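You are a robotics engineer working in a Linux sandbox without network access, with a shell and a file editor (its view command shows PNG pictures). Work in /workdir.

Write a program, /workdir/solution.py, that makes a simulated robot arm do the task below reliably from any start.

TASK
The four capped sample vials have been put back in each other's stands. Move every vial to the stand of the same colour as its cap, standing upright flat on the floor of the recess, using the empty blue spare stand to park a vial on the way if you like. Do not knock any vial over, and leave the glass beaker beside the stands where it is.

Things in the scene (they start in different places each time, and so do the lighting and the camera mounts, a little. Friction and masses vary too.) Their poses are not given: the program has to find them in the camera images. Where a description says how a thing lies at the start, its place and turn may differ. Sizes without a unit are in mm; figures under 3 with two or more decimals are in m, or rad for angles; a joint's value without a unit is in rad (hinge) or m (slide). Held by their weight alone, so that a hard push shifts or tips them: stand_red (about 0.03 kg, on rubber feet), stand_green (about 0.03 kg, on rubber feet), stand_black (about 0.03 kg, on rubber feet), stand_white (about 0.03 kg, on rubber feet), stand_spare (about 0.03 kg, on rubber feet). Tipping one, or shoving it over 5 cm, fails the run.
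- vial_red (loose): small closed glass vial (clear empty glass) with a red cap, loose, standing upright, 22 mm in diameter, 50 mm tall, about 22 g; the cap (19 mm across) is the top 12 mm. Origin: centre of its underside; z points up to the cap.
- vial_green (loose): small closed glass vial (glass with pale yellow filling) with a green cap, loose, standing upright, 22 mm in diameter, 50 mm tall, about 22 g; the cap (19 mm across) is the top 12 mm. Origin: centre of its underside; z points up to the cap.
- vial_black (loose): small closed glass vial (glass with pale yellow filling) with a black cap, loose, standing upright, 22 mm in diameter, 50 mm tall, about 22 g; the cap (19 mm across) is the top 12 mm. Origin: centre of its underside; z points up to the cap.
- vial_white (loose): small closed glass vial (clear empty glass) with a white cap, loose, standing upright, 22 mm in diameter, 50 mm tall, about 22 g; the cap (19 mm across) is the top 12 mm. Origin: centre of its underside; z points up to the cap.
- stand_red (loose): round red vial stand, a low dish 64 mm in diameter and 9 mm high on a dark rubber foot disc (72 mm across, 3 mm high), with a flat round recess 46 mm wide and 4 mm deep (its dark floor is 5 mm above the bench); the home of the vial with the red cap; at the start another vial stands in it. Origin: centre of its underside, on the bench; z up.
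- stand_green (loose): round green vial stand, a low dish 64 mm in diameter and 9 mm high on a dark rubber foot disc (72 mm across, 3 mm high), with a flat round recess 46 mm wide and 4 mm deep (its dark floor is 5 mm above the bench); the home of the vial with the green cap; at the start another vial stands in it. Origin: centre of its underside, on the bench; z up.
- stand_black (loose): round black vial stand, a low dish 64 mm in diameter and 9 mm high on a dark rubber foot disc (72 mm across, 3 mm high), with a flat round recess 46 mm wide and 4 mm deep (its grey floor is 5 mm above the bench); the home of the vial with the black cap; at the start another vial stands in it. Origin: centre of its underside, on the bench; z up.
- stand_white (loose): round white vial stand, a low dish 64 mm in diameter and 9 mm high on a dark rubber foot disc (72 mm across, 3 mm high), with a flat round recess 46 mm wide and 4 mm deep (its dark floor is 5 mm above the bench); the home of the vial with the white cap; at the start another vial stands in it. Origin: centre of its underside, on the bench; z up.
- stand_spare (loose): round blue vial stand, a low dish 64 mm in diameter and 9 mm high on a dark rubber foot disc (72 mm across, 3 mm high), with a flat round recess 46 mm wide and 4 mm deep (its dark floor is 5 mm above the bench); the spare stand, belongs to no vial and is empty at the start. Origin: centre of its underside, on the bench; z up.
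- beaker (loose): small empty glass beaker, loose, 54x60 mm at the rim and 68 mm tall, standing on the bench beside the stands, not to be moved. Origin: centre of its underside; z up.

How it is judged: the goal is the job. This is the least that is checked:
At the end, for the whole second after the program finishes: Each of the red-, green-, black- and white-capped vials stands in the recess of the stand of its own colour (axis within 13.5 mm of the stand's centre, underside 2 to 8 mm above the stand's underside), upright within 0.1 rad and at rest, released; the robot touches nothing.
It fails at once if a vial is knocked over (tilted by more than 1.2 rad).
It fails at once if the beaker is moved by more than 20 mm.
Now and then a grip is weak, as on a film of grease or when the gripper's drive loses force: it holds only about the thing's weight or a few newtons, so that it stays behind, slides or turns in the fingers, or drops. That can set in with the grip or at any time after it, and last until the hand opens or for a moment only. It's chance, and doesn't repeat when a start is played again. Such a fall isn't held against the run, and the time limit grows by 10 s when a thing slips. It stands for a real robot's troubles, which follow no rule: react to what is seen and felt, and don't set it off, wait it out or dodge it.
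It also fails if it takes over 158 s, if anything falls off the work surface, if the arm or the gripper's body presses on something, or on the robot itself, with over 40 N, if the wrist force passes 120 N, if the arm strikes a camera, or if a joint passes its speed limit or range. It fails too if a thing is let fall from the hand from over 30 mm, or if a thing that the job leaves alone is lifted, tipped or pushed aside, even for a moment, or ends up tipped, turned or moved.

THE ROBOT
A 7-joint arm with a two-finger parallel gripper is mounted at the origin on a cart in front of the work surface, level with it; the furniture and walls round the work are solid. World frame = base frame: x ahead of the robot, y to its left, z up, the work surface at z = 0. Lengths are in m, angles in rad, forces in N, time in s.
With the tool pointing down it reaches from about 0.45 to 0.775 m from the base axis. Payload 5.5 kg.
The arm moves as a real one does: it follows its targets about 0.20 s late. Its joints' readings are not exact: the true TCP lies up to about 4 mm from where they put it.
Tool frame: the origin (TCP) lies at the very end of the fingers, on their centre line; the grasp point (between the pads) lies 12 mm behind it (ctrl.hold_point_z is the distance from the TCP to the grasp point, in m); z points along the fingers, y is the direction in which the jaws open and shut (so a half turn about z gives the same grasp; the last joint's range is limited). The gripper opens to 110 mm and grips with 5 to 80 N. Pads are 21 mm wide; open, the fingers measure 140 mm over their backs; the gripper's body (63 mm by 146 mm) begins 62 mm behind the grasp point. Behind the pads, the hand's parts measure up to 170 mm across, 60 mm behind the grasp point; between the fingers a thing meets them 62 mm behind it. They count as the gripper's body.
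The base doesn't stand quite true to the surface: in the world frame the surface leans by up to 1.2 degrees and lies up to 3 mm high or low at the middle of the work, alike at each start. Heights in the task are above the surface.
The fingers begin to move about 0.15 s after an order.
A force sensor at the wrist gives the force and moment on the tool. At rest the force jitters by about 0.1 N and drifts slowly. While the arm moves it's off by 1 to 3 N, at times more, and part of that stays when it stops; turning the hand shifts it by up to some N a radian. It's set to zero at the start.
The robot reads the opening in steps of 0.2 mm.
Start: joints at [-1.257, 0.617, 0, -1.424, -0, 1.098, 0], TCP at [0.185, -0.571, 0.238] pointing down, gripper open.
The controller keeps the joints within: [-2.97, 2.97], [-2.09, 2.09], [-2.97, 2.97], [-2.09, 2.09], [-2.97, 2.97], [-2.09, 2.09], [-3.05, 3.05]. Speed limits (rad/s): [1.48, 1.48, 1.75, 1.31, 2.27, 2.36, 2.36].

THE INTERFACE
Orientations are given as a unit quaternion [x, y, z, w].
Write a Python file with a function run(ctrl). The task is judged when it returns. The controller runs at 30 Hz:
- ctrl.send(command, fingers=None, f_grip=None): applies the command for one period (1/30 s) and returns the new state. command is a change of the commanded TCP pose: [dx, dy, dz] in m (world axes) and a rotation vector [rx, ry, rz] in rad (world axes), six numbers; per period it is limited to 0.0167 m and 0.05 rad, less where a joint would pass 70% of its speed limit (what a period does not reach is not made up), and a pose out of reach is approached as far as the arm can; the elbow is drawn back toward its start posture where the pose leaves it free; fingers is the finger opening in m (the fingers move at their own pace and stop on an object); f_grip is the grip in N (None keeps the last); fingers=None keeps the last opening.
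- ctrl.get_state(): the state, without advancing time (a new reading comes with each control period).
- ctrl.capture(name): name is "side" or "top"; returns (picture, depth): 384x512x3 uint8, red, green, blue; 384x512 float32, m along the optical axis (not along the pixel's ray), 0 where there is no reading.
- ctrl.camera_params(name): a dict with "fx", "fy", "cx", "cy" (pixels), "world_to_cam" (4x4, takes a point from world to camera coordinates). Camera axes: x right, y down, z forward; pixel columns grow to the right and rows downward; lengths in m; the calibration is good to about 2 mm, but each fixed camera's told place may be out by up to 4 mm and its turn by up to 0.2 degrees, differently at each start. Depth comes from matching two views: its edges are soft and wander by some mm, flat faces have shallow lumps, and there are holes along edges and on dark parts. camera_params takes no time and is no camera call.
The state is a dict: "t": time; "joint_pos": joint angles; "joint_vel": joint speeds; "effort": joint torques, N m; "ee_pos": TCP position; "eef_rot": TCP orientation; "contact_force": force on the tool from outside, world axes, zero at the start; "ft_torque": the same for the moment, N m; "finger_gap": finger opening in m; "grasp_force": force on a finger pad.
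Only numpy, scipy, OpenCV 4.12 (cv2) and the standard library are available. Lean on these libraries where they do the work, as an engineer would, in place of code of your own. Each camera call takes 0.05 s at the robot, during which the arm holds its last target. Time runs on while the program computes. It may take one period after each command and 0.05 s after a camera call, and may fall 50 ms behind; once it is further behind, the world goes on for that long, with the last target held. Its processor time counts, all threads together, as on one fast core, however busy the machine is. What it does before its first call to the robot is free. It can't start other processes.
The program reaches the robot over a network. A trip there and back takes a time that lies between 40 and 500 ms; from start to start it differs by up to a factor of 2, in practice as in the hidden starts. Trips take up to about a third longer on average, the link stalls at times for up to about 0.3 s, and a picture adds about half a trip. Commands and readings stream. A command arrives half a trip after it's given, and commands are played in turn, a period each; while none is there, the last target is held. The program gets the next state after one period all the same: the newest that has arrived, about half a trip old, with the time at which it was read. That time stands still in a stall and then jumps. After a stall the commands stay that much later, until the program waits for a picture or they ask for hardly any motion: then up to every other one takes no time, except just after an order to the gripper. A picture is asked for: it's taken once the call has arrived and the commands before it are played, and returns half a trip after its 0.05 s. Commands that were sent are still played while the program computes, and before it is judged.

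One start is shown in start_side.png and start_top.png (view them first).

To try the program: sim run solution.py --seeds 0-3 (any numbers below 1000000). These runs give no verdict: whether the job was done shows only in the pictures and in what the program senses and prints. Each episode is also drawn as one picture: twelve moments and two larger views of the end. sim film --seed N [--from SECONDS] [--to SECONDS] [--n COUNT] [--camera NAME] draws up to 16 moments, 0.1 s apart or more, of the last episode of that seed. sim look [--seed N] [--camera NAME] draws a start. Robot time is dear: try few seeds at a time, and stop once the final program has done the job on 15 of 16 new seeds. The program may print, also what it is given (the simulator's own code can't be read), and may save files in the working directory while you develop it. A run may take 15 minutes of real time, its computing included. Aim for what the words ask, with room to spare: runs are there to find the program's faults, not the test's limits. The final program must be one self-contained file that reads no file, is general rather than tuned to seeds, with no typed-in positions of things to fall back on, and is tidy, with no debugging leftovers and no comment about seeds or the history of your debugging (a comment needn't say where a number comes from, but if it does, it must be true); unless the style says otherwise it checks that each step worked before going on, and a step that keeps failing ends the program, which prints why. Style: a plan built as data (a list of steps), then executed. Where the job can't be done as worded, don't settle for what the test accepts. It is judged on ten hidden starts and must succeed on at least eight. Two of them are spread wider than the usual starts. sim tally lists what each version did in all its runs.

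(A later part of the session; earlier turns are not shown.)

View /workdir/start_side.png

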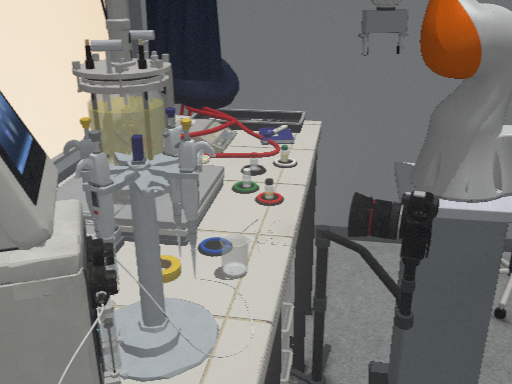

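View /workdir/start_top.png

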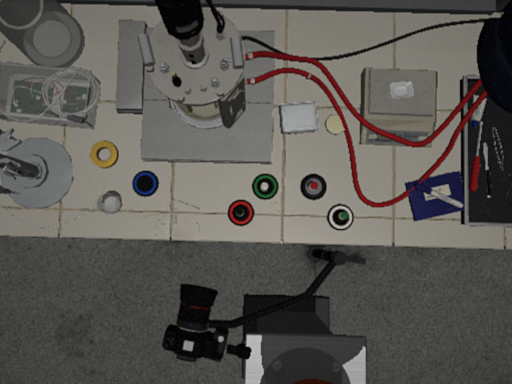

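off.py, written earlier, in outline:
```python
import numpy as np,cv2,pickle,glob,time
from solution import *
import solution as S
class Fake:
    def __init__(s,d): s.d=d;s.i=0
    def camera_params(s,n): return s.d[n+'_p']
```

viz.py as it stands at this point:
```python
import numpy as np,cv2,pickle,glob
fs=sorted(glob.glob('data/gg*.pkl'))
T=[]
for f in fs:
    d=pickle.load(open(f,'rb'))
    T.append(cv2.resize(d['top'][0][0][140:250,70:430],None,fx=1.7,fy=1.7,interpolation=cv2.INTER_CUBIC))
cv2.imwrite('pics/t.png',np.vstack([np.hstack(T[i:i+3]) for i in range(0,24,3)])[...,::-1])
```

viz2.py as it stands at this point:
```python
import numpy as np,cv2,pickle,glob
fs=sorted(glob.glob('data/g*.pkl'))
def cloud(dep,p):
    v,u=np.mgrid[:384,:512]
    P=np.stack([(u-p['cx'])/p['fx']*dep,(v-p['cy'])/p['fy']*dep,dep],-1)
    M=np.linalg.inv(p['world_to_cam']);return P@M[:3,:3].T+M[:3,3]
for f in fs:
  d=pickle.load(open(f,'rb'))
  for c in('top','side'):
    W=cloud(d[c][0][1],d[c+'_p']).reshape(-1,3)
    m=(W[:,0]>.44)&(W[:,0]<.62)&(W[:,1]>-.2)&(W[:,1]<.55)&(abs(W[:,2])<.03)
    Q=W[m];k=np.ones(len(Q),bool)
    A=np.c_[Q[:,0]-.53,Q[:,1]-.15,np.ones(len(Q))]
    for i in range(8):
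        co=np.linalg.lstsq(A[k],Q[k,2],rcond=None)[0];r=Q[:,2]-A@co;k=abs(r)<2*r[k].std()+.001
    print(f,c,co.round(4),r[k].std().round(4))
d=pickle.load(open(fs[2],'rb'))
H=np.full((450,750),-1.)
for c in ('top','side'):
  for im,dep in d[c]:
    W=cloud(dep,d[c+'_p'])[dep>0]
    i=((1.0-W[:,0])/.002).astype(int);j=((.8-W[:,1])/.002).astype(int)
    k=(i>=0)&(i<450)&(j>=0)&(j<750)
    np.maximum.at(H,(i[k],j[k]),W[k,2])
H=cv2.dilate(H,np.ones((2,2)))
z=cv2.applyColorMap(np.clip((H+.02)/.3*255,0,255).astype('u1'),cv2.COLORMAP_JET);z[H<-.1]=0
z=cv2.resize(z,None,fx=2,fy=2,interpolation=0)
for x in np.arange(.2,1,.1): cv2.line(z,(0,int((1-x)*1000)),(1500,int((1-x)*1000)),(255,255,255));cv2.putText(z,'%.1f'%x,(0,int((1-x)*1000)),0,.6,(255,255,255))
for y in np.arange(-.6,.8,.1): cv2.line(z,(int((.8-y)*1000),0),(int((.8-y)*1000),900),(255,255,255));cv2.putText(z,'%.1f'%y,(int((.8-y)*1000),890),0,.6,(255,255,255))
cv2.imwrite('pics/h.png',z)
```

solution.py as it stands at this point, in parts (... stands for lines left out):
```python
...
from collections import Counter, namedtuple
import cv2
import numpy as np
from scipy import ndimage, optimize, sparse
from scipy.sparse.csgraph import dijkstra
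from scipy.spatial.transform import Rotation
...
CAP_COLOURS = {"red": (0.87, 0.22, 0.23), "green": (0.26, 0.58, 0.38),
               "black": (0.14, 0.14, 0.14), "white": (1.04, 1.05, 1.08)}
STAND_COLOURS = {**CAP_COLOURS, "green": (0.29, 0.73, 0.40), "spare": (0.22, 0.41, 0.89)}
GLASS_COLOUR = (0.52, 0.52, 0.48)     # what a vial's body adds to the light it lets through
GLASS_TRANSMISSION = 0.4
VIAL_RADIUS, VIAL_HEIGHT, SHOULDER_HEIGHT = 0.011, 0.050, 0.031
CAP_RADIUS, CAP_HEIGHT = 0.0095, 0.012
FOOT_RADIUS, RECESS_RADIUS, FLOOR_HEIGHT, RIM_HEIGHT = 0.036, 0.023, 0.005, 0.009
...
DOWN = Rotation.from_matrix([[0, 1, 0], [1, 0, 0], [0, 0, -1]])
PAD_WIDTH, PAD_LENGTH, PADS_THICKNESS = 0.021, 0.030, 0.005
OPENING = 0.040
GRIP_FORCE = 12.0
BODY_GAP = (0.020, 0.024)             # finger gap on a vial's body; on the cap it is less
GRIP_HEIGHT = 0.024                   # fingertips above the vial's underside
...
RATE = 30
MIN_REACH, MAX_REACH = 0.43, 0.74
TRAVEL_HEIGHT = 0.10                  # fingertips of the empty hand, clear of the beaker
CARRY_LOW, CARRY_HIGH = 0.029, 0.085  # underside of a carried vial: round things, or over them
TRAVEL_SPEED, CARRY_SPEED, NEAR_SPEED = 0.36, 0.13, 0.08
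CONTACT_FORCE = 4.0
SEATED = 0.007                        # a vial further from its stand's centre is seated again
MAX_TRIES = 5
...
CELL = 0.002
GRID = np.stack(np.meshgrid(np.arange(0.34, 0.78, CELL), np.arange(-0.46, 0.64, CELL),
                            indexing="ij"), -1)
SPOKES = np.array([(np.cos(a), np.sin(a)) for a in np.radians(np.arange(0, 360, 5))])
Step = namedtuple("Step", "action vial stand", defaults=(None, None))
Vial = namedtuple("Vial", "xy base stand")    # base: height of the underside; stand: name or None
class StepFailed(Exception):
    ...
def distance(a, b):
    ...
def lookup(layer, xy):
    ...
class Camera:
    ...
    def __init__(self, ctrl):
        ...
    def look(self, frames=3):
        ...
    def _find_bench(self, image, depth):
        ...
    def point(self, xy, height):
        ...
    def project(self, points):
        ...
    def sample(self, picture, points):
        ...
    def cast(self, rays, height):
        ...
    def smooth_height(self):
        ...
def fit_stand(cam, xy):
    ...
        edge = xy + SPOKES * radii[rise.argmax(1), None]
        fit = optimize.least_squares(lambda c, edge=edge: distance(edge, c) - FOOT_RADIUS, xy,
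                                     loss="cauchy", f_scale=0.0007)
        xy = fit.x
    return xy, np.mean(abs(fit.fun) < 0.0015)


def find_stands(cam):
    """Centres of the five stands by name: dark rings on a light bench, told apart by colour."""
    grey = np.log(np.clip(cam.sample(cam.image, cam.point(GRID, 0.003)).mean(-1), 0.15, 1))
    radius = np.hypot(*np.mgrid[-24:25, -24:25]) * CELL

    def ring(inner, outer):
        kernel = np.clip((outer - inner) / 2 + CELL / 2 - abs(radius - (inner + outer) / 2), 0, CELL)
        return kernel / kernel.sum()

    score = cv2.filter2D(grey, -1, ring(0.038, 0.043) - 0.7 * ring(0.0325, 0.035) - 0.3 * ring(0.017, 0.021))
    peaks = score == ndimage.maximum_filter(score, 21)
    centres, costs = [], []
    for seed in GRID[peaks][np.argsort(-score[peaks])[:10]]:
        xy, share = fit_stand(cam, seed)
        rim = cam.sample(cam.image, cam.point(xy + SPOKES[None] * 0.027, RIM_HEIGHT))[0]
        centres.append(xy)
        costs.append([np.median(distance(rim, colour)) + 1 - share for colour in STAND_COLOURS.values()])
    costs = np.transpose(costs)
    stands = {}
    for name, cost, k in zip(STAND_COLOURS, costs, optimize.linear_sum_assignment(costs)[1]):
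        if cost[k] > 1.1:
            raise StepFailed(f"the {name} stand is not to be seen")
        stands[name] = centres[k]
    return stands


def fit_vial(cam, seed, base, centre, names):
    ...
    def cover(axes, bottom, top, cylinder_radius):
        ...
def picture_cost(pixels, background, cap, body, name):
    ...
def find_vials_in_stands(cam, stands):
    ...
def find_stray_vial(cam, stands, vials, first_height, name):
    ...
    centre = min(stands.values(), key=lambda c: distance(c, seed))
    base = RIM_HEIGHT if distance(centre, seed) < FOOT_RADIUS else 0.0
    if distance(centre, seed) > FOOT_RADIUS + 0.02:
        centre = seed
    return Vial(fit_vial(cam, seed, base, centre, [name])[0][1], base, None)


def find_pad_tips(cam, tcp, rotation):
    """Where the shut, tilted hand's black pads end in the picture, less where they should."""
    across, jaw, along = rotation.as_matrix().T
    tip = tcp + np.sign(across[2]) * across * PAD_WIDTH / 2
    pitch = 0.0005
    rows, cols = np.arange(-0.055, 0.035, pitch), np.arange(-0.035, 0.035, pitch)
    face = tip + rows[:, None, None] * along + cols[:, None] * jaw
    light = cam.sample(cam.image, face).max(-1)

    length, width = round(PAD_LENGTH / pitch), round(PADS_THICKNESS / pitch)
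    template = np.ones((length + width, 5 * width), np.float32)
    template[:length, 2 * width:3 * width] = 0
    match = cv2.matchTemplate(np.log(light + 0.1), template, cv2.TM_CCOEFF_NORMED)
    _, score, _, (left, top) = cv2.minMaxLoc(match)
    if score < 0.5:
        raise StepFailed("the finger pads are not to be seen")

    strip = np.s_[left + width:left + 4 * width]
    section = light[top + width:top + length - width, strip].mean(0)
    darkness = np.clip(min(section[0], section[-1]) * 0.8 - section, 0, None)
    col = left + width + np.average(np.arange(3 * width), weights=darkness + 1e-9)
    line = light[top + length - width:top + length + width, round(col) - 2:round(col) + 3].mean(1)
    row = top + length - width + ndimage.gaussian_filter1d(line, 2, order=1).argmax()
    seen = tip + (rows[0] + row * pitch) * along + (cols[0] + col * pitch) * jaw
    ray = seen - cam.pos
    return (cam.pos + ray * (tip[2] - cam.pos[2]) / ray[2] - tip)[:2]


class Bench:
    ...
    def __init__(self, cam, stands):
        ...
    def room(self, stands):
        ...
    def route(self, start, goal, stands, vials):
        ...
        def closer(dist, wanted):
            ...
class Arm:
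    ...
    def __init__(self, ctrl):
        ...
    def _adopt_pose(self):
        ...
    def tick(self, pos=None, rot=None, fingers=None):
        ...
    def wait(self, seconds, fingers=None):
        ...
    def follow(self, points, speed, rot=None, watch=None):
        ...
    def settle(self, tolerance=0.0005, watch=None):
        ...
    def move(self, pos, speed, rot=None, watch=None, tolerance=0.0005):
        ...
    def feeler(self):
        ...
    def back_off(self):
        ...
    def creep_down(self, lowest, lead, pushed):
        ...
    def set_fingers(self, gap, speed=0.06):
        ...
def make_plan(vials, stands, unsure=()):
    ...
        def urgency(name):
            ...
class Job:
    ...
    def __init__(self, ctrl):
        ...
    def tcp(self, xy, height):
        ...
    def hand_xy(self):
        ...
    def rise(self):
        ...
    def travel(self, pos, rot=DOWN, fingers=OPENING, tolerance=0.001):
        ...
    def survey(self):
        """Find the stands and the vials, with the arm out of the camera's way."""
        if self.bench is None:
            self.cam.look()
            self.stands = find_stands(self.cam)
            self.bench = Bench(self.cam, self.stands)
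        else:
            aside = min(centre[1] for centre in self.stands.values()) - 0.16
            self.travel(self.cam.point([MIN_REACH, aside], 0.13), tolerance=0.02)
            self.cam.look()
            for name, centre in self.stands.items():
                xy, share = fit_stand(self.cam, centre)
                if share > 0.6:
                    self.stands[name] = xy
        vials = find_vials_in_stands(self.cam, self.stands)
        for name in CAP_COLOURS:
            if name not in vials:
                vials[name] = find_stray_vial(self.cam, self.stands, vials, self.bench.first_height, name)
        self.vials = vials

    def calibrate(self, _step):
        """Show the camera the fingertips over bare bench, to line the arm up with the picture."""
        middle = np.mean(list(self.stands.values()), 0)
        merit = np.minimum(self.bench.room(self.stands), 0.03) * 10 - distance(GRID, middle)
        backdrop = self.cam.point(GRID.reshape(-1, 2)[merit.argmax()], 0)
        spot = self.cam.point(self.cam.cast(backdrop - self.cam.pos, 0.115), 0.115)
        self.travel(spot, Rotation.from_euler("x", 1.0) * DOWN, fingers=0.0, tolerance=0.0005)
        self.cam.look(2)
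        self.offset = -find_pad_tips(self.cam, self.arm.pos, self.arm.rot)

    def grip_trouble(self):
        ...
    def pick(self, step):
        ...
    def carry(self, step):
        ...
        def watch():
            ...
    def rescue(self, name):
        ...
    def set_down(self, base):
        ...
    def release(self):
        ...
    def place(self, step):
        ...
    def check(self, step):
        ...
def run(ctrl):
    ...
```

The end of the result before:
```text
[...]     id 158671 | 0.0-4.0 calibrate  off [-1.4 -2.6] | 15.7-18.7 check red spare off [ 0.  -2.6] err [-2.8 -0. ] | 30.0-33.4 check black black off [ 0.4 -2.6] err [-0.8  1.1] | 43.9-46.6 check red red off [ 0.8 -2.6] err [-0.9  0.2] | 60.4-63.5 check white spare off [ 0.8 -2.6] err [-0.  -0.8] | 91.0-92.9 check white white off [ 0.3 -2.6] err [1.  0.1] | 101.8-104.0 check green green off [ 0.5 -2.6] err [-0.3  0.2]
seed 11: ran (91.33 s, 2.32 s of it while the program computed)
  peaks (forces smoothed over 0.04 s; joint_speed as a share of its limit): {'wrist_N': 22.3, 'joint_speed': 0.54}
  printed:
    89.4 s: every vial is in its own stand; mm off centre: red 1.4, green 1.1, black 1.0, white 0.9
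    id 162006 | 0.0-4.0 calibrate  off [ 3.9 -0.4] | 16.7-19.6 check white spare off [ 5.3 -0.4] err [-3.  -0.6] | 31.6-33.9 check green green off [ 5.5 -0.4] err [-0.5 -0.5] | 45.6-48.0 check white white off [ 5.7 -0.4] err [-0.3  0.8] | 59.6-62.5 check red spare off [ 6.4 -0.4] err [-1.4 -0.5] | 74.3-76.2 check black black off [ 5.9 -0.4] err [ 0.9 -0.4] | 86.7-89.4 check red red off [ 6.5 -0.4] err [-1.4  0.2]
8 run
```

```bash
cd /workdir; cat > lg.py <<'E'
import pickle,sys,numpy as np
d=pickle.load(open('data/r_%s.pkl'%sys.argv[1],'rb'));L=d['log'];a,b=float(sys.argv[2]),float(sys.argv[3]);st=int(sys.argv[4]) if len(sys.argv)>4 else 2
for r in L[(L[:,0]>a)&(L[:,0]<b)][::st]: print('%.2f  %.1f %.1f %.1f  F %.1f %.1f %.1f gap %.1f g %.1f'%(r[0],*r[1:4]*1e3,*r[4:7],r[7]*1e3,r[8]))
E
python3 lg.py 172107 23.5 28.5 3; echo; python3 lg.py 174687 27.5 31 2; echo;  python3 lg.py 158671 72.5 75.5 2; sim film --seed 4 --from 24.5 --to 32 --n 12 --camera side
```

```bash
cd /workdir; cat > sv.py <<'E'
import pickle,sys,numpy as np,cv2
d=pickle.load(open('data/r_%s.pkl'%sys.argv[1],'rb'))
from solution import *
from off import Fake
caps=[c for c in d['caps'] if c[1]=='top'];groups=[[caps[0]]]
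for c in caps[1:]:
    if c[0]['t']-groups[-1][-1][0]['t']<1: groups[-1].append(c)
    else: groups.append([c])
f=Fake({'top_p':d['top_p']});cam=Camera(f);o=[]
for k,g in enumerate(groups):
    f.d['top']=[c[2:] for c in g];cam.look(len(g))
    if len(sys.argv)>2 and str(k) not in sys.argv[2:]: continue
    a=(cam.sample(cam.image,cam.point(GRID,0.02))*170).clip(0,255).astype('u1')[:170][::-1,::-1]
    h=cv2.applyColorMap((cam.sample(cam.smooth_height(),cam.point(GRID,0.02))*4000+30).clip(0,255).astype('u1'),cv2.COLORMAP_JET)[:170][::-1,::-1,::-1]
    t=cv2.resize(np.hstack([a,h]),None,fx=1.7,fy=1.7);cv2.putText(t,'%d t=%.1f'%(k,g[0][0]['t']),(5,20),0,.7,(255,255,0));o.append(t)
cv2.imwrite('pics/t.png',np.vstack(o)[...,::-1])
E
python3 sv.py 172107 0 2 3 4
```

View /workdir/pics/t.png

```text
23.53  464.6 296.0 52.3  F -0.4 0.8 -0.6 gap 21.4 g 12.0
23.63  464.5 283.0 52.4  F 0.1 0.2 -0.7 gap 21.4 g 12.0
23.73  464.5 270.1 52.5  F 0.6 -0.0 0.6 gap 21.4 g 12.0
23.83  464.1 257.2 52.6  F 1.0 0.2 0.7 gap 21.4 g 12.0
23.93  462.9 244.4 52.7  F 0.3 -0.4 -0.9 gap 21.4 g 12.0
24.03  460.5 231.7 52.8  F 0.8 1.0 0.1 gap 21.4 g 12.0
24.13  457.7 219.1 52.9  F 0.2 0.7 0.1 gap 21.4 g 12.0
24.23  455.4 206.4 53.1  F -0.1 0.6 -0.5 gap 21.4 g 12.0
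24.33  454.0 193.7 53.2  F -0.4 0.5 -0.4 gap 21.4 g 12.0
24.43  454.1 180.9 53.3  F 0.4 0.2 -0.9 gap 21.4 g 12.0
24.53  454.9 168.1 53.4  F -0.5 0.7 -0.5 gap 21.4 g 12.0
24.63  455.5 155.2 53.5  F -0.2 0.5 -0.7 gap 21.4 g 12.0
24.73  455.0 142.3 53.6  F 1.1 0.7 -0.5 gap 21.4 g 12.0
24.83  453.2 129.6 53.7  F 0.1 -0.1 -0.2 gap 21.4 g 12.0
24.93  451.1 116.9 53.8  F -0.3 -0.7 -0.3 gap 21.4 g 12.0
25.03  449.9 104.1 54.0  F -0.2 -0.7 -1.2 gap 21.4 g 12.0
25.13  450.0 91.4 54.1  F -0.1 0.7 -0.1 gap 21.4 g 12.0
25.23  451.9 78.8 54.2  F -0.1 0.7 0.2 gap 21.4 g 5.0
25.33  455.6 66.7 54.2  F 0.1 -0.3 -0.9 gap 21.3 g 12.0
25.43  460.0 56.9 54.2  F 0.6 -0.9 -0.5 gap 21.3 g 12.0
25.53  462.4 51.6 54.3  F 0.2 -1.0 -0.5 gap 21.3 g 12.0
25.63  463.5 49.2 54.3  F 0.0 0.1 -0.4 gap 21.3 g 12.0
25.73  464.0 48.4 54.3  F -0.2 0.3 -0.2 gap 21.3 g 12.0
25.83  464.1 48.2 54.3  F 0.1 0.4 -0.3 gap 21.3 g 12.0
25.93  464.2 48.3 54.3  F -0.1 0.3 -0.1 gap 21.3 g 12.0
26.03  464.2 48.5 54.3  F 0.1 0.4 -0.1 gap 21.3 g 12.0
26.13  464.2 48.6 54.3  F -0.1 0.6 -0.1 gap 21.3 g 12.0
26.23  464.2 48.7 54.2  F 0.0 0.7 0.1 gap 21.3 g 12.0
26.33  464.2 48.7 53.5  F -0.5 0.3 -0.1 gap 21.3 g 12.0
26.43  464.2 48.7 51.8  F -0.2 0.5 0.3 gap 21.3 g 12.0
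26.53  464.2 48.7 49.0  F -0.1 0.2 -0.3 gap 21.3 g 12.0
26.63  464.2 48.7 45.5  F 0.0 0.4 -0.1 gap 21.3 g 12.0
26.73  464.2 48.7 41.8  F -0.1 0.2 0.0 gap 21.3 g 12.0
26.83  464.2 48.7 38.0  F 0.1 0.4 -0.2 gap 21.3 g 12.0
26.93  464.2 48.7 34.3  F -0.3 0.4 -0.1 gap 21.3 g 12.0
27.03  464.2 48.7 31.4  F -0.1 0.5 -0.3 gap 21.3 g 12.0
27.13  464.2 48.7 29.7  F -0.1 0.6 -0.4 gap 21.3 g 12.0
27.23  464.2 48.7 28.8  F 0.0 0.5 0.1 gap 21.3 g 12.0
27.33  464.2 48.7 28.1  F 0.3 0.4 -0.1 gap 21.3 g 12.0
27.43  464.2 48.7 27.3  F 0.3 0.5 -0.3 gap 21.3 g 12.0
27.53  464.2 48.7 26.6  F -0.1 0.4 0.1 gap 21.3 g 12.0
27.63  464.2 48.7 25.8  F -0.2 0.2 0.1 gap 21.3 g 12.0
27.73  464.3 48.8 25.3  F -2.6 2.4 21.7 gap 21.3 g 12.1
27.83  464.4 48.9 25.3  F -2.0 1.7 15.6 gap 21.3 g 12.1
27.93  464.3 48.8 25.5  F -0.1 0.9 3.0 gap 21.3 g 12.0
28.03  464.2 48.7 25.6  F -0.2 0.1 0.1 gap 23.0 g 0.0
28.13  464.2 48.7 25.7  F -0.0 0.2 0.1 gap 29.2 g 0.0
28.23  464.2 48.7 25.8  F -0.0 0.1 0.1 gap 36.1 g 0.0
28.33  464.2 48.7 25.8  F -0.2 0.1 0.0 gap 39.6 g 0.0
28.43  464.2 48.7 25.8  F -0.0 0.2 0.2 gap 40.0 g 0.0

27.52  487.4 2.0 54.3  F -0.7 -0.7 -0.0 gap 21.4 g 12.0
27.58  493.3 -4.2 54.3  F -0.0 -0.7 -0.3 gap 21.4 g 12.0
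27.65  499.3 -10.3 54.3  F -0.3 -0.2 -0.2 gap 21.4 g 12.0
27.72  505.4 -16.4 54.3  F -0.7 0.2 -0.5 gap 21.4 g 12.0
27.78  511.1 -22.1 54.3  F -0.3 -0.5 -1.0 gap 21.4 g 12.0
27.85  516.2 -27.0 54.4  F 0.1 -0.6 -0.6 gap 21.4 g 12.0
27.92  520.2 -30.8 54.4  F 0.0 -1.1 -0.6 gap 21.4 g 12.0
27.98  522.9 -33.2 54.4  F 0.2 -1.3 -0.2 gap 21.4 g 12.0
28.05  524.5 -34.7 54.4  F 0.1 -0.4 -0.6 gap 21.4 g 12.0
28.12  525.5 -35.5 54.4  F -0.4 -0.6 -0.5 gap 21.4 g 12.0
28.19  526.0 -36.0 54.4  F -0.2 -0.3 -0.2 gap 21.4 g 12.0
28.25  526.3 -36.2 54.4  F -0.2 -0.2 -0.5 gap 21.4 g 12.0
28.32  526.4 -36.3 54.4  F -0.2 -0.4 -0.4 gap 21.4 g 12.0
28.39  526.5 -36.4 54.4  F -0.1 -0.2 -0.2 gap 21.4 g 12.0
28.45  526.6 -36.4 54.4  F -0.3 -0.3 -0.1 gap 21.4 g 12.0
28.52  526.6 -36.5 54.3  F -0.2 -0.3 -0.1 gap 21.4 g 12.0
28.59  526.6 -36.5 53.9  F -0.2 -0.3 -0.2 gap 21.4 g 12.0
28.65  526.6 -36.5 53.3  F -0.2 -0.3 -0.3 gap 21.4 g 12.0
28.72  526.7 -36.5 52.1  F -0.2 -0.2 -0.3 gap 21.4 g 12.0
28.79  526.7 -36.5 50.1  F -0.1 -0.2 -0.0 gap 21.4 g 12.0
28.85  526.7 -36.5 48.2  F -0.8 -0.4 -0.6 gap 21.4 g 12.0
28.92  526.6 -36.5 45.9  F -0.6 -0.9 -0.5 gap 21.4 g 12.0
28.99  526.6 -36.5 43.1  F -0.1 -0.6 -0.4 gap 21.4 g 12.0
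29.05  526.6 -36.5 40.9  F -0.2 -0.4 -0.4 gap 21.4 g 12.0
29.12  526.6 -36.5 38.7  F -0.2 -0.6 -0.5 gap 21.4 g 12.0
29.19  526.6 -36.5 36.6  F -0.0 -0.3 -0.6 gap 21.4 g 12.0
29.25  526.6 -36.5 35.4  F -0.2 -0.5 -0.6 gap 21.4 g 12.0
29.32  526.6 -36.5 34.5  F -0.4 -0.4 -0.8 gap 21.4 g 12.0
29.39  526.6 -36.5 33.9  F -0.1 -0.2 -0.1 gap 21.4 g 12.0
29.45  526.6 -36.5 33.6  F -0.1 -0.3 -0.2 gap 21.4 g 12.0
29.52  526.6 -36.5 33.1  F -0.3 -0.3 -0.3 gap 21.4 g 12.0
29.58  526.6 -36.5 32.6  F -0.2 -0.8 -0.1 gap 21.4 g 12.0
29.65  526.6 -36.5 32.1  F -0.2 -0.5 -0.1 gap 21.4 g 12.0
29.72  526.6 -36.5 31.6  F -0.3 -0.7 -0.3 gap 21.4 g 12.0
29.78  526.6 -36.5 31.1  F -0.2 -0.4 -0.1 gap 21.4 g 12.0
29.85  526.6 -36.5 30.6  F -0.3 -0.5 -0.2 gap 21.4 g 12.0
29.92  526.6 -36.5 30.2  F -0.4 -0.2 0.1 gap 21.4 g 12.0
29.99  526.6 -36.5 29.6  F -0.2 -0.1 0.3 gap 21.4 g 12.0
30.06  526.7 -36.5 29.1  F -0.2 -0.2 1.2 gap 21.4 g 12.0
30.12  526.7 -36.5 28.7  F -0.1 -0.5 1.0 gap 21.4 g 12.0
30.18  526.7 -36.5 28.2  F 0.1 -0.2 1.4 gap 21.4 g 12.0
30.25  526.7 -36.5 27.7  F -0.0 -0.1 1.3 gap 21.4 g 12.0
30.32  526.7 -36.5 27.3  F 0.2 -0.3 1.1 gap 21.4 g 12.0
30.39  526.7 -36.5 26.9  F 0.1 -0.4 1.0 gap 21.4 g 12.0
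30.45  526.7 -36.5 26.7  F -0.1 -0.4 1.4 gap 21.4 g 12.0
30.52  526.7 -36.5 26.6  F -0.2 -0.2 1.2 gap 21.4 g 12.0
30.58  526.7 -36.5 26.5  F -0.2 -0.4 1.2 gap 21.4 g 12.0
30.65  526.7 -36.5 26.5  F -0.3 -0.3 1.2 gap 21.4 g 12.0
30.72  526.7 -36.5 26.4  F -0.2 -0.4 1.6 gap 21.4 g 12.0
30.79  526.7 -36.5 26.4  F -0.4 -0.2 1.4 gap 21.8 g 0.8
30.85  526.6 -36.5 26.4  F -0.4 -0.3 -0.1 gap 24.8 g 0.0
30.92  526.6 -36.5 26.4  F -0.1 -0.3 0.2 gap 29.6 g 0.0
30.98  526.6 -36.5 26.4  F -0.1 -0.4 -0.2 gap 34.7 g 0.0

72.51  461.1 -61.6 55.0  F -0.3 0.8 0.6 gap 21.4 g 7.1
72.58  461.1 -55.9 55.0  F -0.2 1.3 -0.4 gap 21.4 g 7.1
72.64  460.9 -52.1 54.9  F -0.3 0.5 -0.7 gap 21.4 g 7.1
72.71  460.8 -49.7 54.9  F 0.1 0.3 -0.3 gap 21.4 g 7.1
72.78  460.7 -48.4 54.9  F -0.1 0.7 -0.2 gap 21.4 g 7.1
72.84  460.7 -47.6 54.9  F 0.0 0.1 0.1 gap 21.4 g 7.1
72.90  460.7 -47.3 54.9  F -0.2 0.2 -0.1 gap 21.4 g 7.1
72.97  460.7 -47.0 54.9  F 0.1 -0.0 -0.0 gap 21.4 g 7.1
73.04  460.7 -46.9 54.9  F 0.1 -0.1 -0.0 gap 21.4 g 7.1
73.11  460.7 -46.8 54.9  F -0.0 0.0 0.1 gap 21.4 g 7.1
73.17  460.7 -46.8 54.8  F 0.1 -0.0 0.2 gap 21.4 g 7.1
73.24  460.7 -46.8 54.6  F -0.1 0.1 0.0 gap 21.4 g 7.1
73.31  460.7 -46.8 53.9  F -0.2 0.0 0.2 gap 21.4 g 7.1
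73.38  460.7 -46.8 52.7  F -0.2 0.1 0.1 gap 21.4 g 7.1
73.43  460.7 -46.8 51.3  F -0.3 -0.0 0.1 gap 21.4 g 7.1
73.51  460.7 -46.8 49.0  F -0.2 -0.3 0.1 gap 21.4 g 7.1
73.58  460.7 -46.8 46.7  F -0.1 -0.3 0.1 gap 21.4 g 7.1
73.64  460.7 -46.8 44.2  F -0.1 -0.5 0.1 gap 21.4 g 7.1
73.71  460.7 -46.8 41.7  F 0.1 0.1 -0.4 gap 21.4 g 7.1
73.78  460.7 -46.8 39.4  F 0.6 -0.2 -0.1 gap 21.4 g 7.1
73.84  460.7 -46.8 37.5  F 0.3 -0.3 0.1 gap 21.4 g 7.1
73.91  460.7 -46.8 36.0  F 0.3 -0.1 0.0 gap 21.4 g 7.1
73.97  460.6 -46.8 35.1  F 0.1 -0.1 -0.1 gap 21.4 g 7.1
74.04  460.7 -46.8 34.6  F -0.1 0.1 -0.1 gap 21.4 g 7.1
74.10  460.7 -46.8 34.2  F -0.1 0.3 0.3 gap 21.4 g 7.1
74.17  460.7 -46.8 33.7  F 0.2 -0.1 0.4 gap 21.4 g 7.1
74.24  460.7 -46.8 33.2  F -0.1 0.0 -0.3 gap 21.4 g 7.1
74.30  460.7 -46.8 32.8  F 0.2 -0.1 -0.2 gap 21.4 g 7.1
74.38  460.7 -46.8 32.3  F -0.1 0.2 -0.4 gap 21.4 g 7.1
74.44  460.7 -46.8 31.8  F 0.1 -0.0 -0.4 gap 21.4 g 7.1
74.51  460.7 -46.8 31.4  F 0.1 -0.1 -0.2 gap 21.4 g 7.1
74.58  460.7 -46.8 30.9  F 0.2 0.1 -0.2 gap 21.4 g 7.1
74.64  460.7 -46.8 30.4  F 0.4 -0.1 -0.3 gap 21.4 g 7.1
74.71  460.7 -46.8 29.9  F -0.0 0.1 -0.3 gap 21.4 g 7.1
74.78  460.7 -46.8 29.5  F -0.0 -0.0 -0.2 gap 21.4 g 7.1
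74.84  460.7 -46.8 29.0  F 0.1 -0.1 -0.3 gap 21.4 g 7.1
74.91  460.7 -46.8 28.6  F 0.3 -0.1 0.9 gap 21.4 g 7.1
74.97  460.7 -46.8 28.1  F 0.2 -0.2 0.7 gap 21.4 g 7.1
75.04  460.7 -46.8 27.7  F 0.1 -0.3 0.7 gap 21.4 g 7.1
75.11  460.7 -46.8 27.3  F -0.2 -0.1 1.0 gap 21.4 g 7.1
75.17  460.7 -46.8 27.1  F 0.0 0.0 1.1 gap 21.4 g 7.1
75.24  460.7 -46.8 27.0  F -0.1 0.2 0.9 gap 21.4 g 7.1
75.31  460.7 -46.8 27.0  F -0.1 -0.2 0.8 gap 21.4 g 7.1
75.38  460.7 -46.8 26.9  F -0.0 0.0 1.0 gap 21.4 g 7.1
75.44  460.7 -46.8 26.9  F -0.2 -0.1 0.8 gap 21.4 g 7.1
picture: /workdir/pics/part_0_4.png
```

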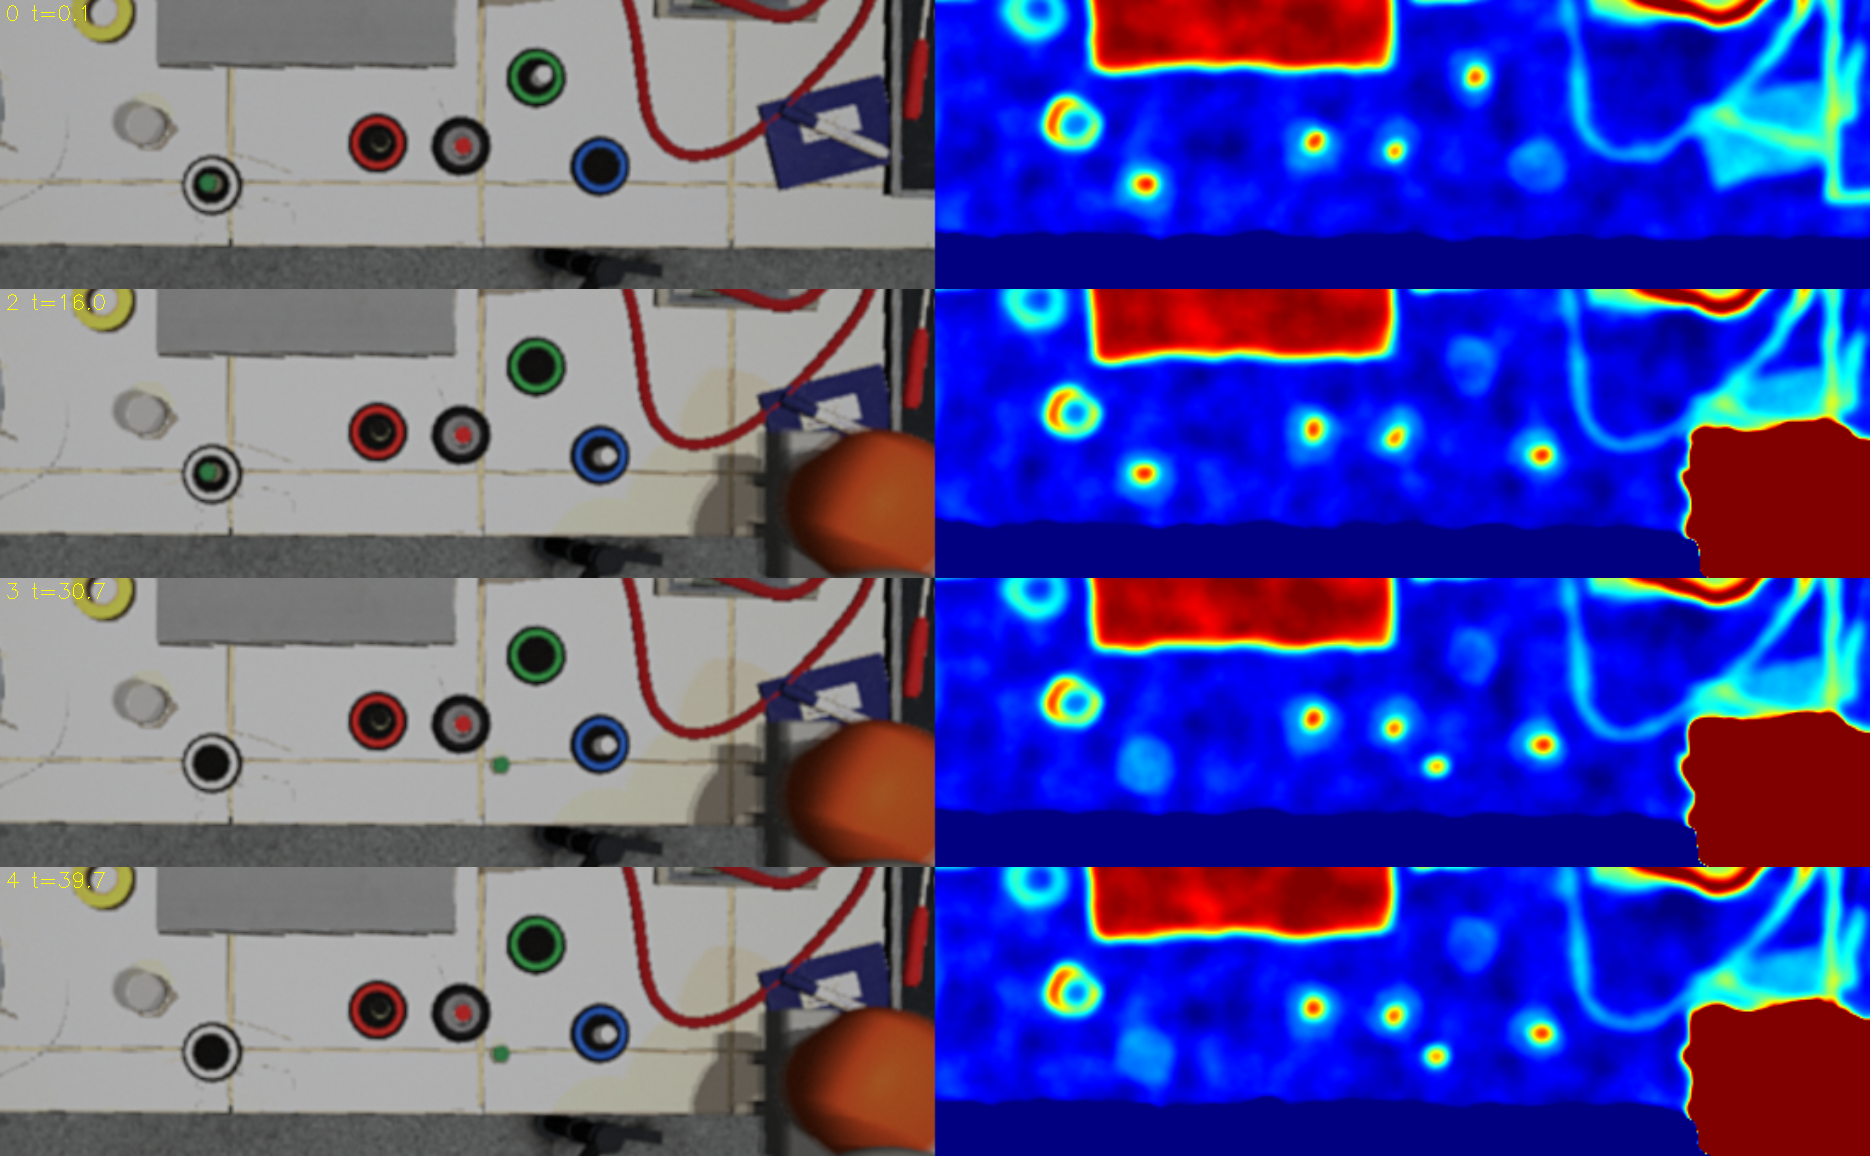

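```bash
cd /workdir; cat > tail_lay.py <<'E'

def run(ctrl):
    job=Job(ctrl);job.survey();job.calibrate(None);arm=job.arm
    rng=np.random.default_rng(int(abs(ctrl.camera_params('top')['world_to_cam'][0][3])*1e6))
    used=[]
    for name in ('white','black','red','green'):
        job.pick(Step('pick',name,name))
        room=job.bench.room(job.stands)
        for u in used: room=np.minimum(room,distance(GRID,u)-.05)
        room=room*(abs(GRID[...,1]-.1)<.28)*(GRID[...,0]<.6)
        xy=GRID.reshape(-1,2)[room.argmax()];used.append(xy)
        arm.move(job.tcp(job.hand_xy(),.11),.1);arm.move(job.tcp(xy,.11),.25)
        rot=Rotation.from_euler('z',rng.uniform(-1.2,1.2))*Rotation.from_euler('x',.6*rng.choice([-1,1]))*DOWN
        arm.move(job.tcp(xy,.11),.1,rot)
        arm.move(job.tcp(xy,.033),.1);job.release();arm.wait(.6);job.rise()
        print(name,xy,arm.state['t'])
    job.travel(job.cam.point([.43,-.35],.13));job.cam.look();arm.wait(1.5);job.cam.look()
E
cat solution.py tail_lay.py tail_dbg.py > dbg.py; echo "VERBOSE=0" >> dbg.py; sim run dbg.py --seeds 4
```

```text
seed 4: ran (67.49 s, 0.63 s of it while the program computed)
  peaks (forces smoothed over 0.04 s; joint_speed as a share of its limit): {'wrist_N': 2.44, 'joint_speed': 0.69}
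  printed:
    white [0.524 0.304] 18.0917
    black [0.448 0.02 ] 30.5917
    red [ 0.448 -0.156] 46.1917
    green [ 0.598 -0.18 ] 61.0917
    id 172107 | 0.0-4.2 calibrate (None,) off [ 3.1 -1.3]
seed 4 drawn, picture: /workdir/pics/film_50_4.png
1 run
```

```bash
cd /workdir; cp data/r_172107.pkl data/r_lay4.pkl; python3 sv.py lay4 0 2 3
```

View /workdir/pics/t.png

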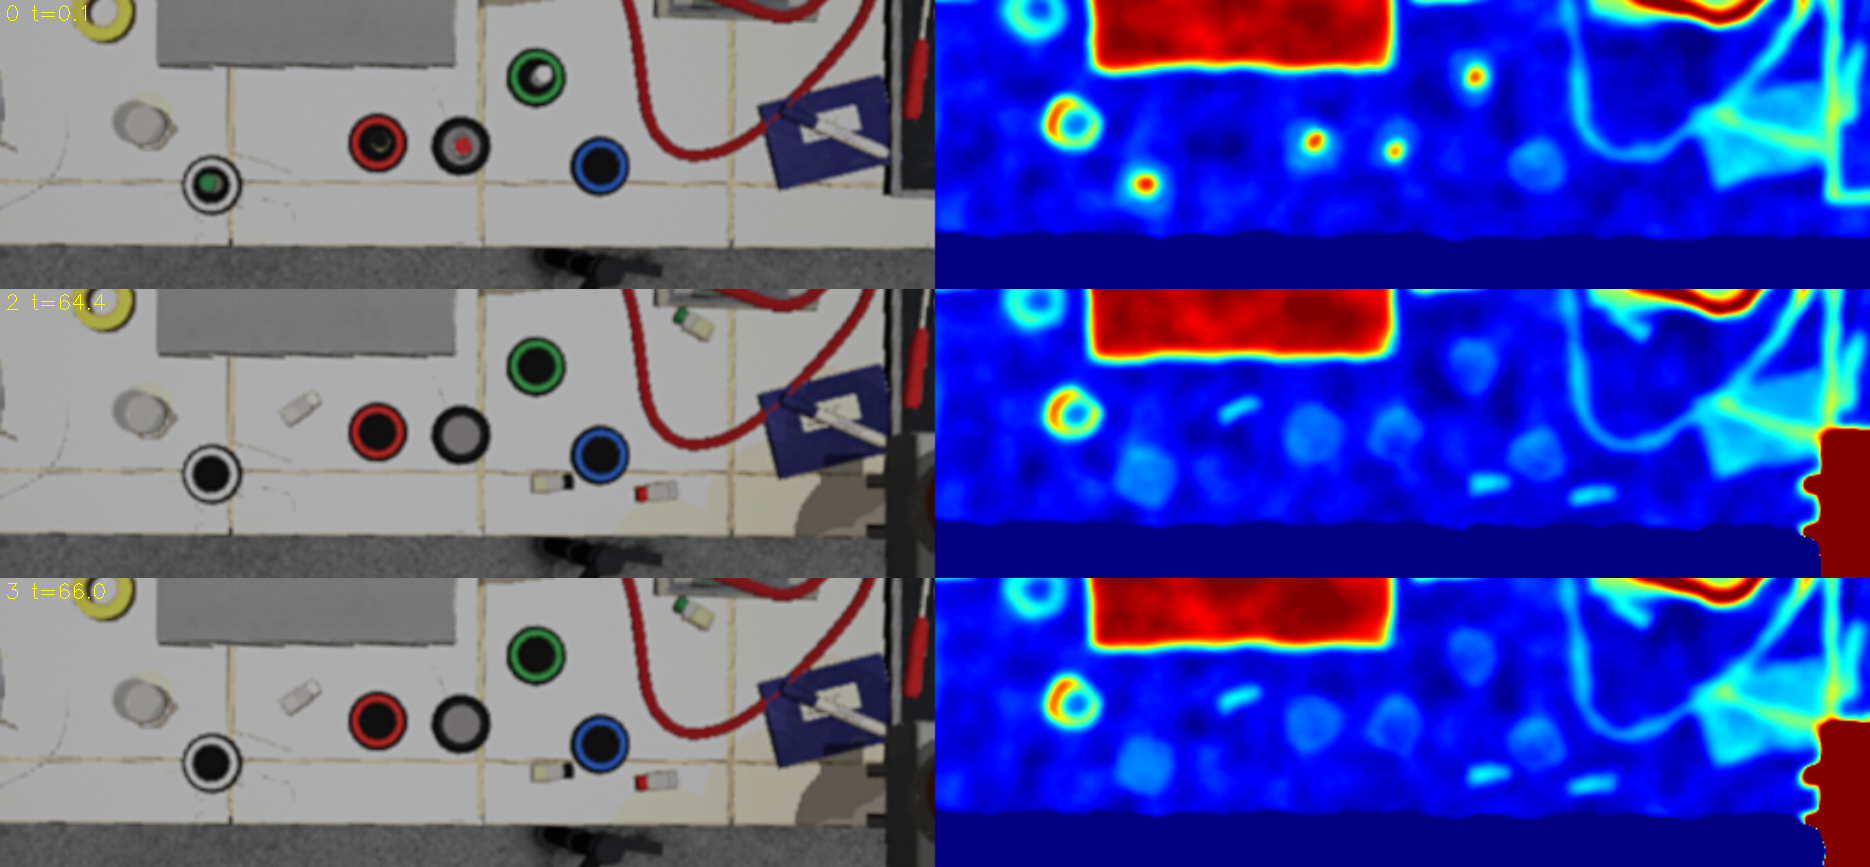

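```bash
cd /workdir; cat > st.py <<'E'
import pickle,glob,numpy as np,cv2
import solution as S
from solution import *
from off import Fake
src=open('solution.py').read().replace("    if score < 0.5:","    LOG.append((score,light,left,top))\n    if score < 0.5:").replace("    stands = {}\n    for name, cost","    LOG.append(costs)\n    stands = {}\n    for name, cost")
ns={'LOG':[]};exec(src,ns);o=[]
for f in sorted(glob.glob('data/r_1*.pkl')):
    d=pickle.load(open(f,'rb'));c=d['caps'];F=Fake({'top_p':d['top_p'],'top':[x[2:] for x in c[:3]]});cam=Camera(F);cam.look()
    F.d['top']=[x[2:] for x in c[3:5]];cam.look(2);s=c[4][0]
    r=ns['find_pad_tips'](cam,s['ee_pos'],Rotation.from_quat(s['eef_rot']));sc,l,a,b=ns['LOG'][-1]
    L=d['log'];k=np.arange(len(L)-4);dt=L[k+4,0]-L[k,0];v=abs(L[k+4,9:]-L[k,9:])/np.maximum(dt,.1)[:,None]/[1.48,1.48,1.75,1.31,2.27,2.36,2.36]
    print(f,round(sc,2),(r*1e3).round(1),s['ee_pos'].round(2),v.max(0).round(2),abs(L[:,9:]).max(0).round(2))
    t=cv2.cvtColor((l*200).clip(0,255).astype('u1'),cv2.COLOR_GRAY2BGR);cv2.rectangle(t,(a+20,b),(a+30,b+60),(0,0,255));o.append(t)
cv2.imwrite('pics/t.png',np.hstack(o))
for f in sorted(glob.glob('data/g*.pkl')):
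    cam=Camera(Fake(pickle.load(open(f,'rb'))));cam.look(2);st=ns['find_stands'](cam);C=ns['LOG'][-1]
    i,k=optimize.linear_sum_assignment(C);print(C[i,k].round(2),np.delete(C,k,1).min(1).round(2))
E
python3 st.py
```

View /workdir/pics/t.png

```text
data/r_143820.pkl 0.91 [ 1.8 -0.8] [0.49 0.2  0.11] [0.7  0.33 0.41 0.64 0.3  0.17 0.48] [1.26 1.06 0.55 1.95 0.83 1.15 2.27]
data/r_149982.pkl 0.89 [2.1 1.7] [0.51 0.16 0.11] [0.57 0.32 0.35 0.61 0.3  0.16 0.39] [1.26 1.01 0.5  1.99 0.77 1.17 2.34]
data/r_158671.pkl 0.87 [1.4 2.6] [0.49 0.08 0.12] [0.7  0.29 0.35 0.47 0.24 0.26 0.46] [1.26 0.96 0.45 1.94 0.7  1.2  2.15]
data/r_162006.pkl 0.91 [-3.8  0.4] [0.51 0.08 0.12] [0.54 0.3  0.32 0.32 0.29 0.16 0.36] [1.26 0.98 0.44 1.99 0.7  1.2  2.09]
data/r_167523.pkl 0.91 [-1.5  4.6] [0.51 0.19 0.11] [0.53 0.32 0.29 0.55 0.27 0.15 0.35] [1.26 0.98 0.53 2.01 0.81 1.16 2.33]
data/r_170328.pkl 0.9 [0.2 0. ] [0.53 0.19 0.11] [0.6  0.32 0.36 0.63 0.3  0.16 0.41] [1.26 1.04 0.52 1.96 0.78 1.16 2.24]
data/r_171919.pkl 0.89 [0.  1.7] [0.5  0.19 0.11] [0.58 0.32 0.37 0.66 0.31 0.17 0.4 ] [1.26 1.08 0.54 1.99 0.81 1.16 2.3 ]
data/r_172107.pkl 0.9 [-3.1  1.3] [0.54 0.15 0.11] [0.69 0.37 0.43 0.57 0.32 0.3  0.58] [1.26 1.17 0.58 2.04 0.73 1.22 2.26]
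data/r_172781.pkl 0.9 [ 1.3 -2.5] [0.5  0.16 0.11] [0.7  0.31 0.37 0.49 0.26 0.22 0.47] [1.26 0.97 0.5  1.98 0.78 1.17 2.23]
data/r_174687.pkl 0.89 [6.4 1.7] [0.51 0.13 0.11] [0.52 0.31 0.3  0.54 0.27 0.14 0.34] [1.26 0.98 0.48 1.97 0.74 1.18 2.28]
data/r_175570.pkl 0.9 [3.6 0.5] [0.49 0.04 0.12] [0.53 0.29 0.26 0.39 0.24 0.12 0.35] [1.26 0.97 0.41 1.99 0.66 1.22 2.04]
data/r_180205.pkl 0.89 [4.4 2.1] [0.53 0.16 0.11] [0.69 0.31 0.38 0.48 0.29 0.17 0.47] [1.26 1.   0.5  1.99 0.76 1.17 2.24]
[0.1  0.09 0.38 0.11 0.12] [1.21 1.22 0.78 1.22 1.2 ]
[0.08 0.1  0.28 0.23 0.05] [1.16 1.22 0.83 1.2  1.18]
[0.18 0.09 0.11 0.19 0.28] [1.22 1.2  0.7  1.21 1.25]
[0.08 0.11 0.15 0.34 0.1 ] [1.17 1.03 0.72 1.9  1.15]
[0.11 0.24 0.31 0.03 0.09] [1.22 1.14 0.65 1.11 1.07]
[0.11 0.06 0.32 0.05 0.08] [1.3  1.2  0.63 1.18 1.19]
[0.13 0.09 0.22 0.26 0.25] [1.26 1.08 0.82 1.86 0.98]
[0.1  0.18 0.28 0.07 0.12] [1.21 1.14 0.85 1.24 1.11]
[0.16 0.09 0.2  0.24 0.1 ] [1.21 1.06 0.89 1.8  1.07]
[0.06 0.22 0.26 0.06 0.18] [1.36 1.22 0.71 2.02 1.14]
[0.15 0.19 0.22 0.07 0.09] [1.11 0.84 0.86 1.21 1.03]
[0.08 0.13 0.12 0.03 0.12] [1.11 1.16 0.71 1.17 1.16]
[0.11 0.1  0.1  0.04 0.1 ] [1.21 1.23 0.78 1.23 1.17]
[0.11 0.2  0.18 0.45 0.37] [0.98 0.87 1.08 1.29 0.98]
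[0.15 0.06 0.24 0.31 0.15] [1.33 1.17 0.78 1.9  1.05]
[0.1  0.07 0.1  0.04 0.1 ] [1.28 1.21 0.66 1.33 1.34]
[0.12 0.14 0.24 0.03 0.16] [1.28 1.17 0.85 1.18 1.12]
[0.11 0.06 0.26 0.14 0.16] [1.02 0.82 0.64 1.24 0.94]
[0.15 0.05 0.23 0.09 0.15] [1.28 1.17 0.72 1.31 1.11]
[0.14 0.08 0.24 0.44 0.11] [1.14 1.19 0.79 1.14 1.16]
[0.11 0.09 0.1  0.02 0.1 ] [1.32 1.22 0.73 1.29 1.31]
[0.13 0.15 0.16 0.06 0.06] [1.21 1.07 0.67 1.19 1.2 ]
[0.16 0.11 0.22 0.2  0.1 ] [1.29 1.18 0.67 2.01 1.14]
[0.06 0.13 0.16 0.04 0.38] [1.22 1.11 0.66 1.22 1.08]
[0.16 0.23 0.31 0.05 0.2 ] [1.2  1.17 0.73 1.16 1.08]
[0.15 0.1  0.22 0.06 0.08] [1.28 1.16 0.73 1.17 1.12]
[0.12 0.28 0.19 0.12 0.17] [1.35 1.27 0.68 1.18 1.4 ]
[0.28 0.1  0.25 0.29 0.1 ] [1.26 1.09 0.83 1.23 1.11]
[0.18 0.12 0.13 0.34 0.08] [1.34 1.19 0.76 1.98 1.11]
[0.13 0.19 0.21 0.22 0.12] [1.28 1.23 0.72 1.26 1.2 ]
```

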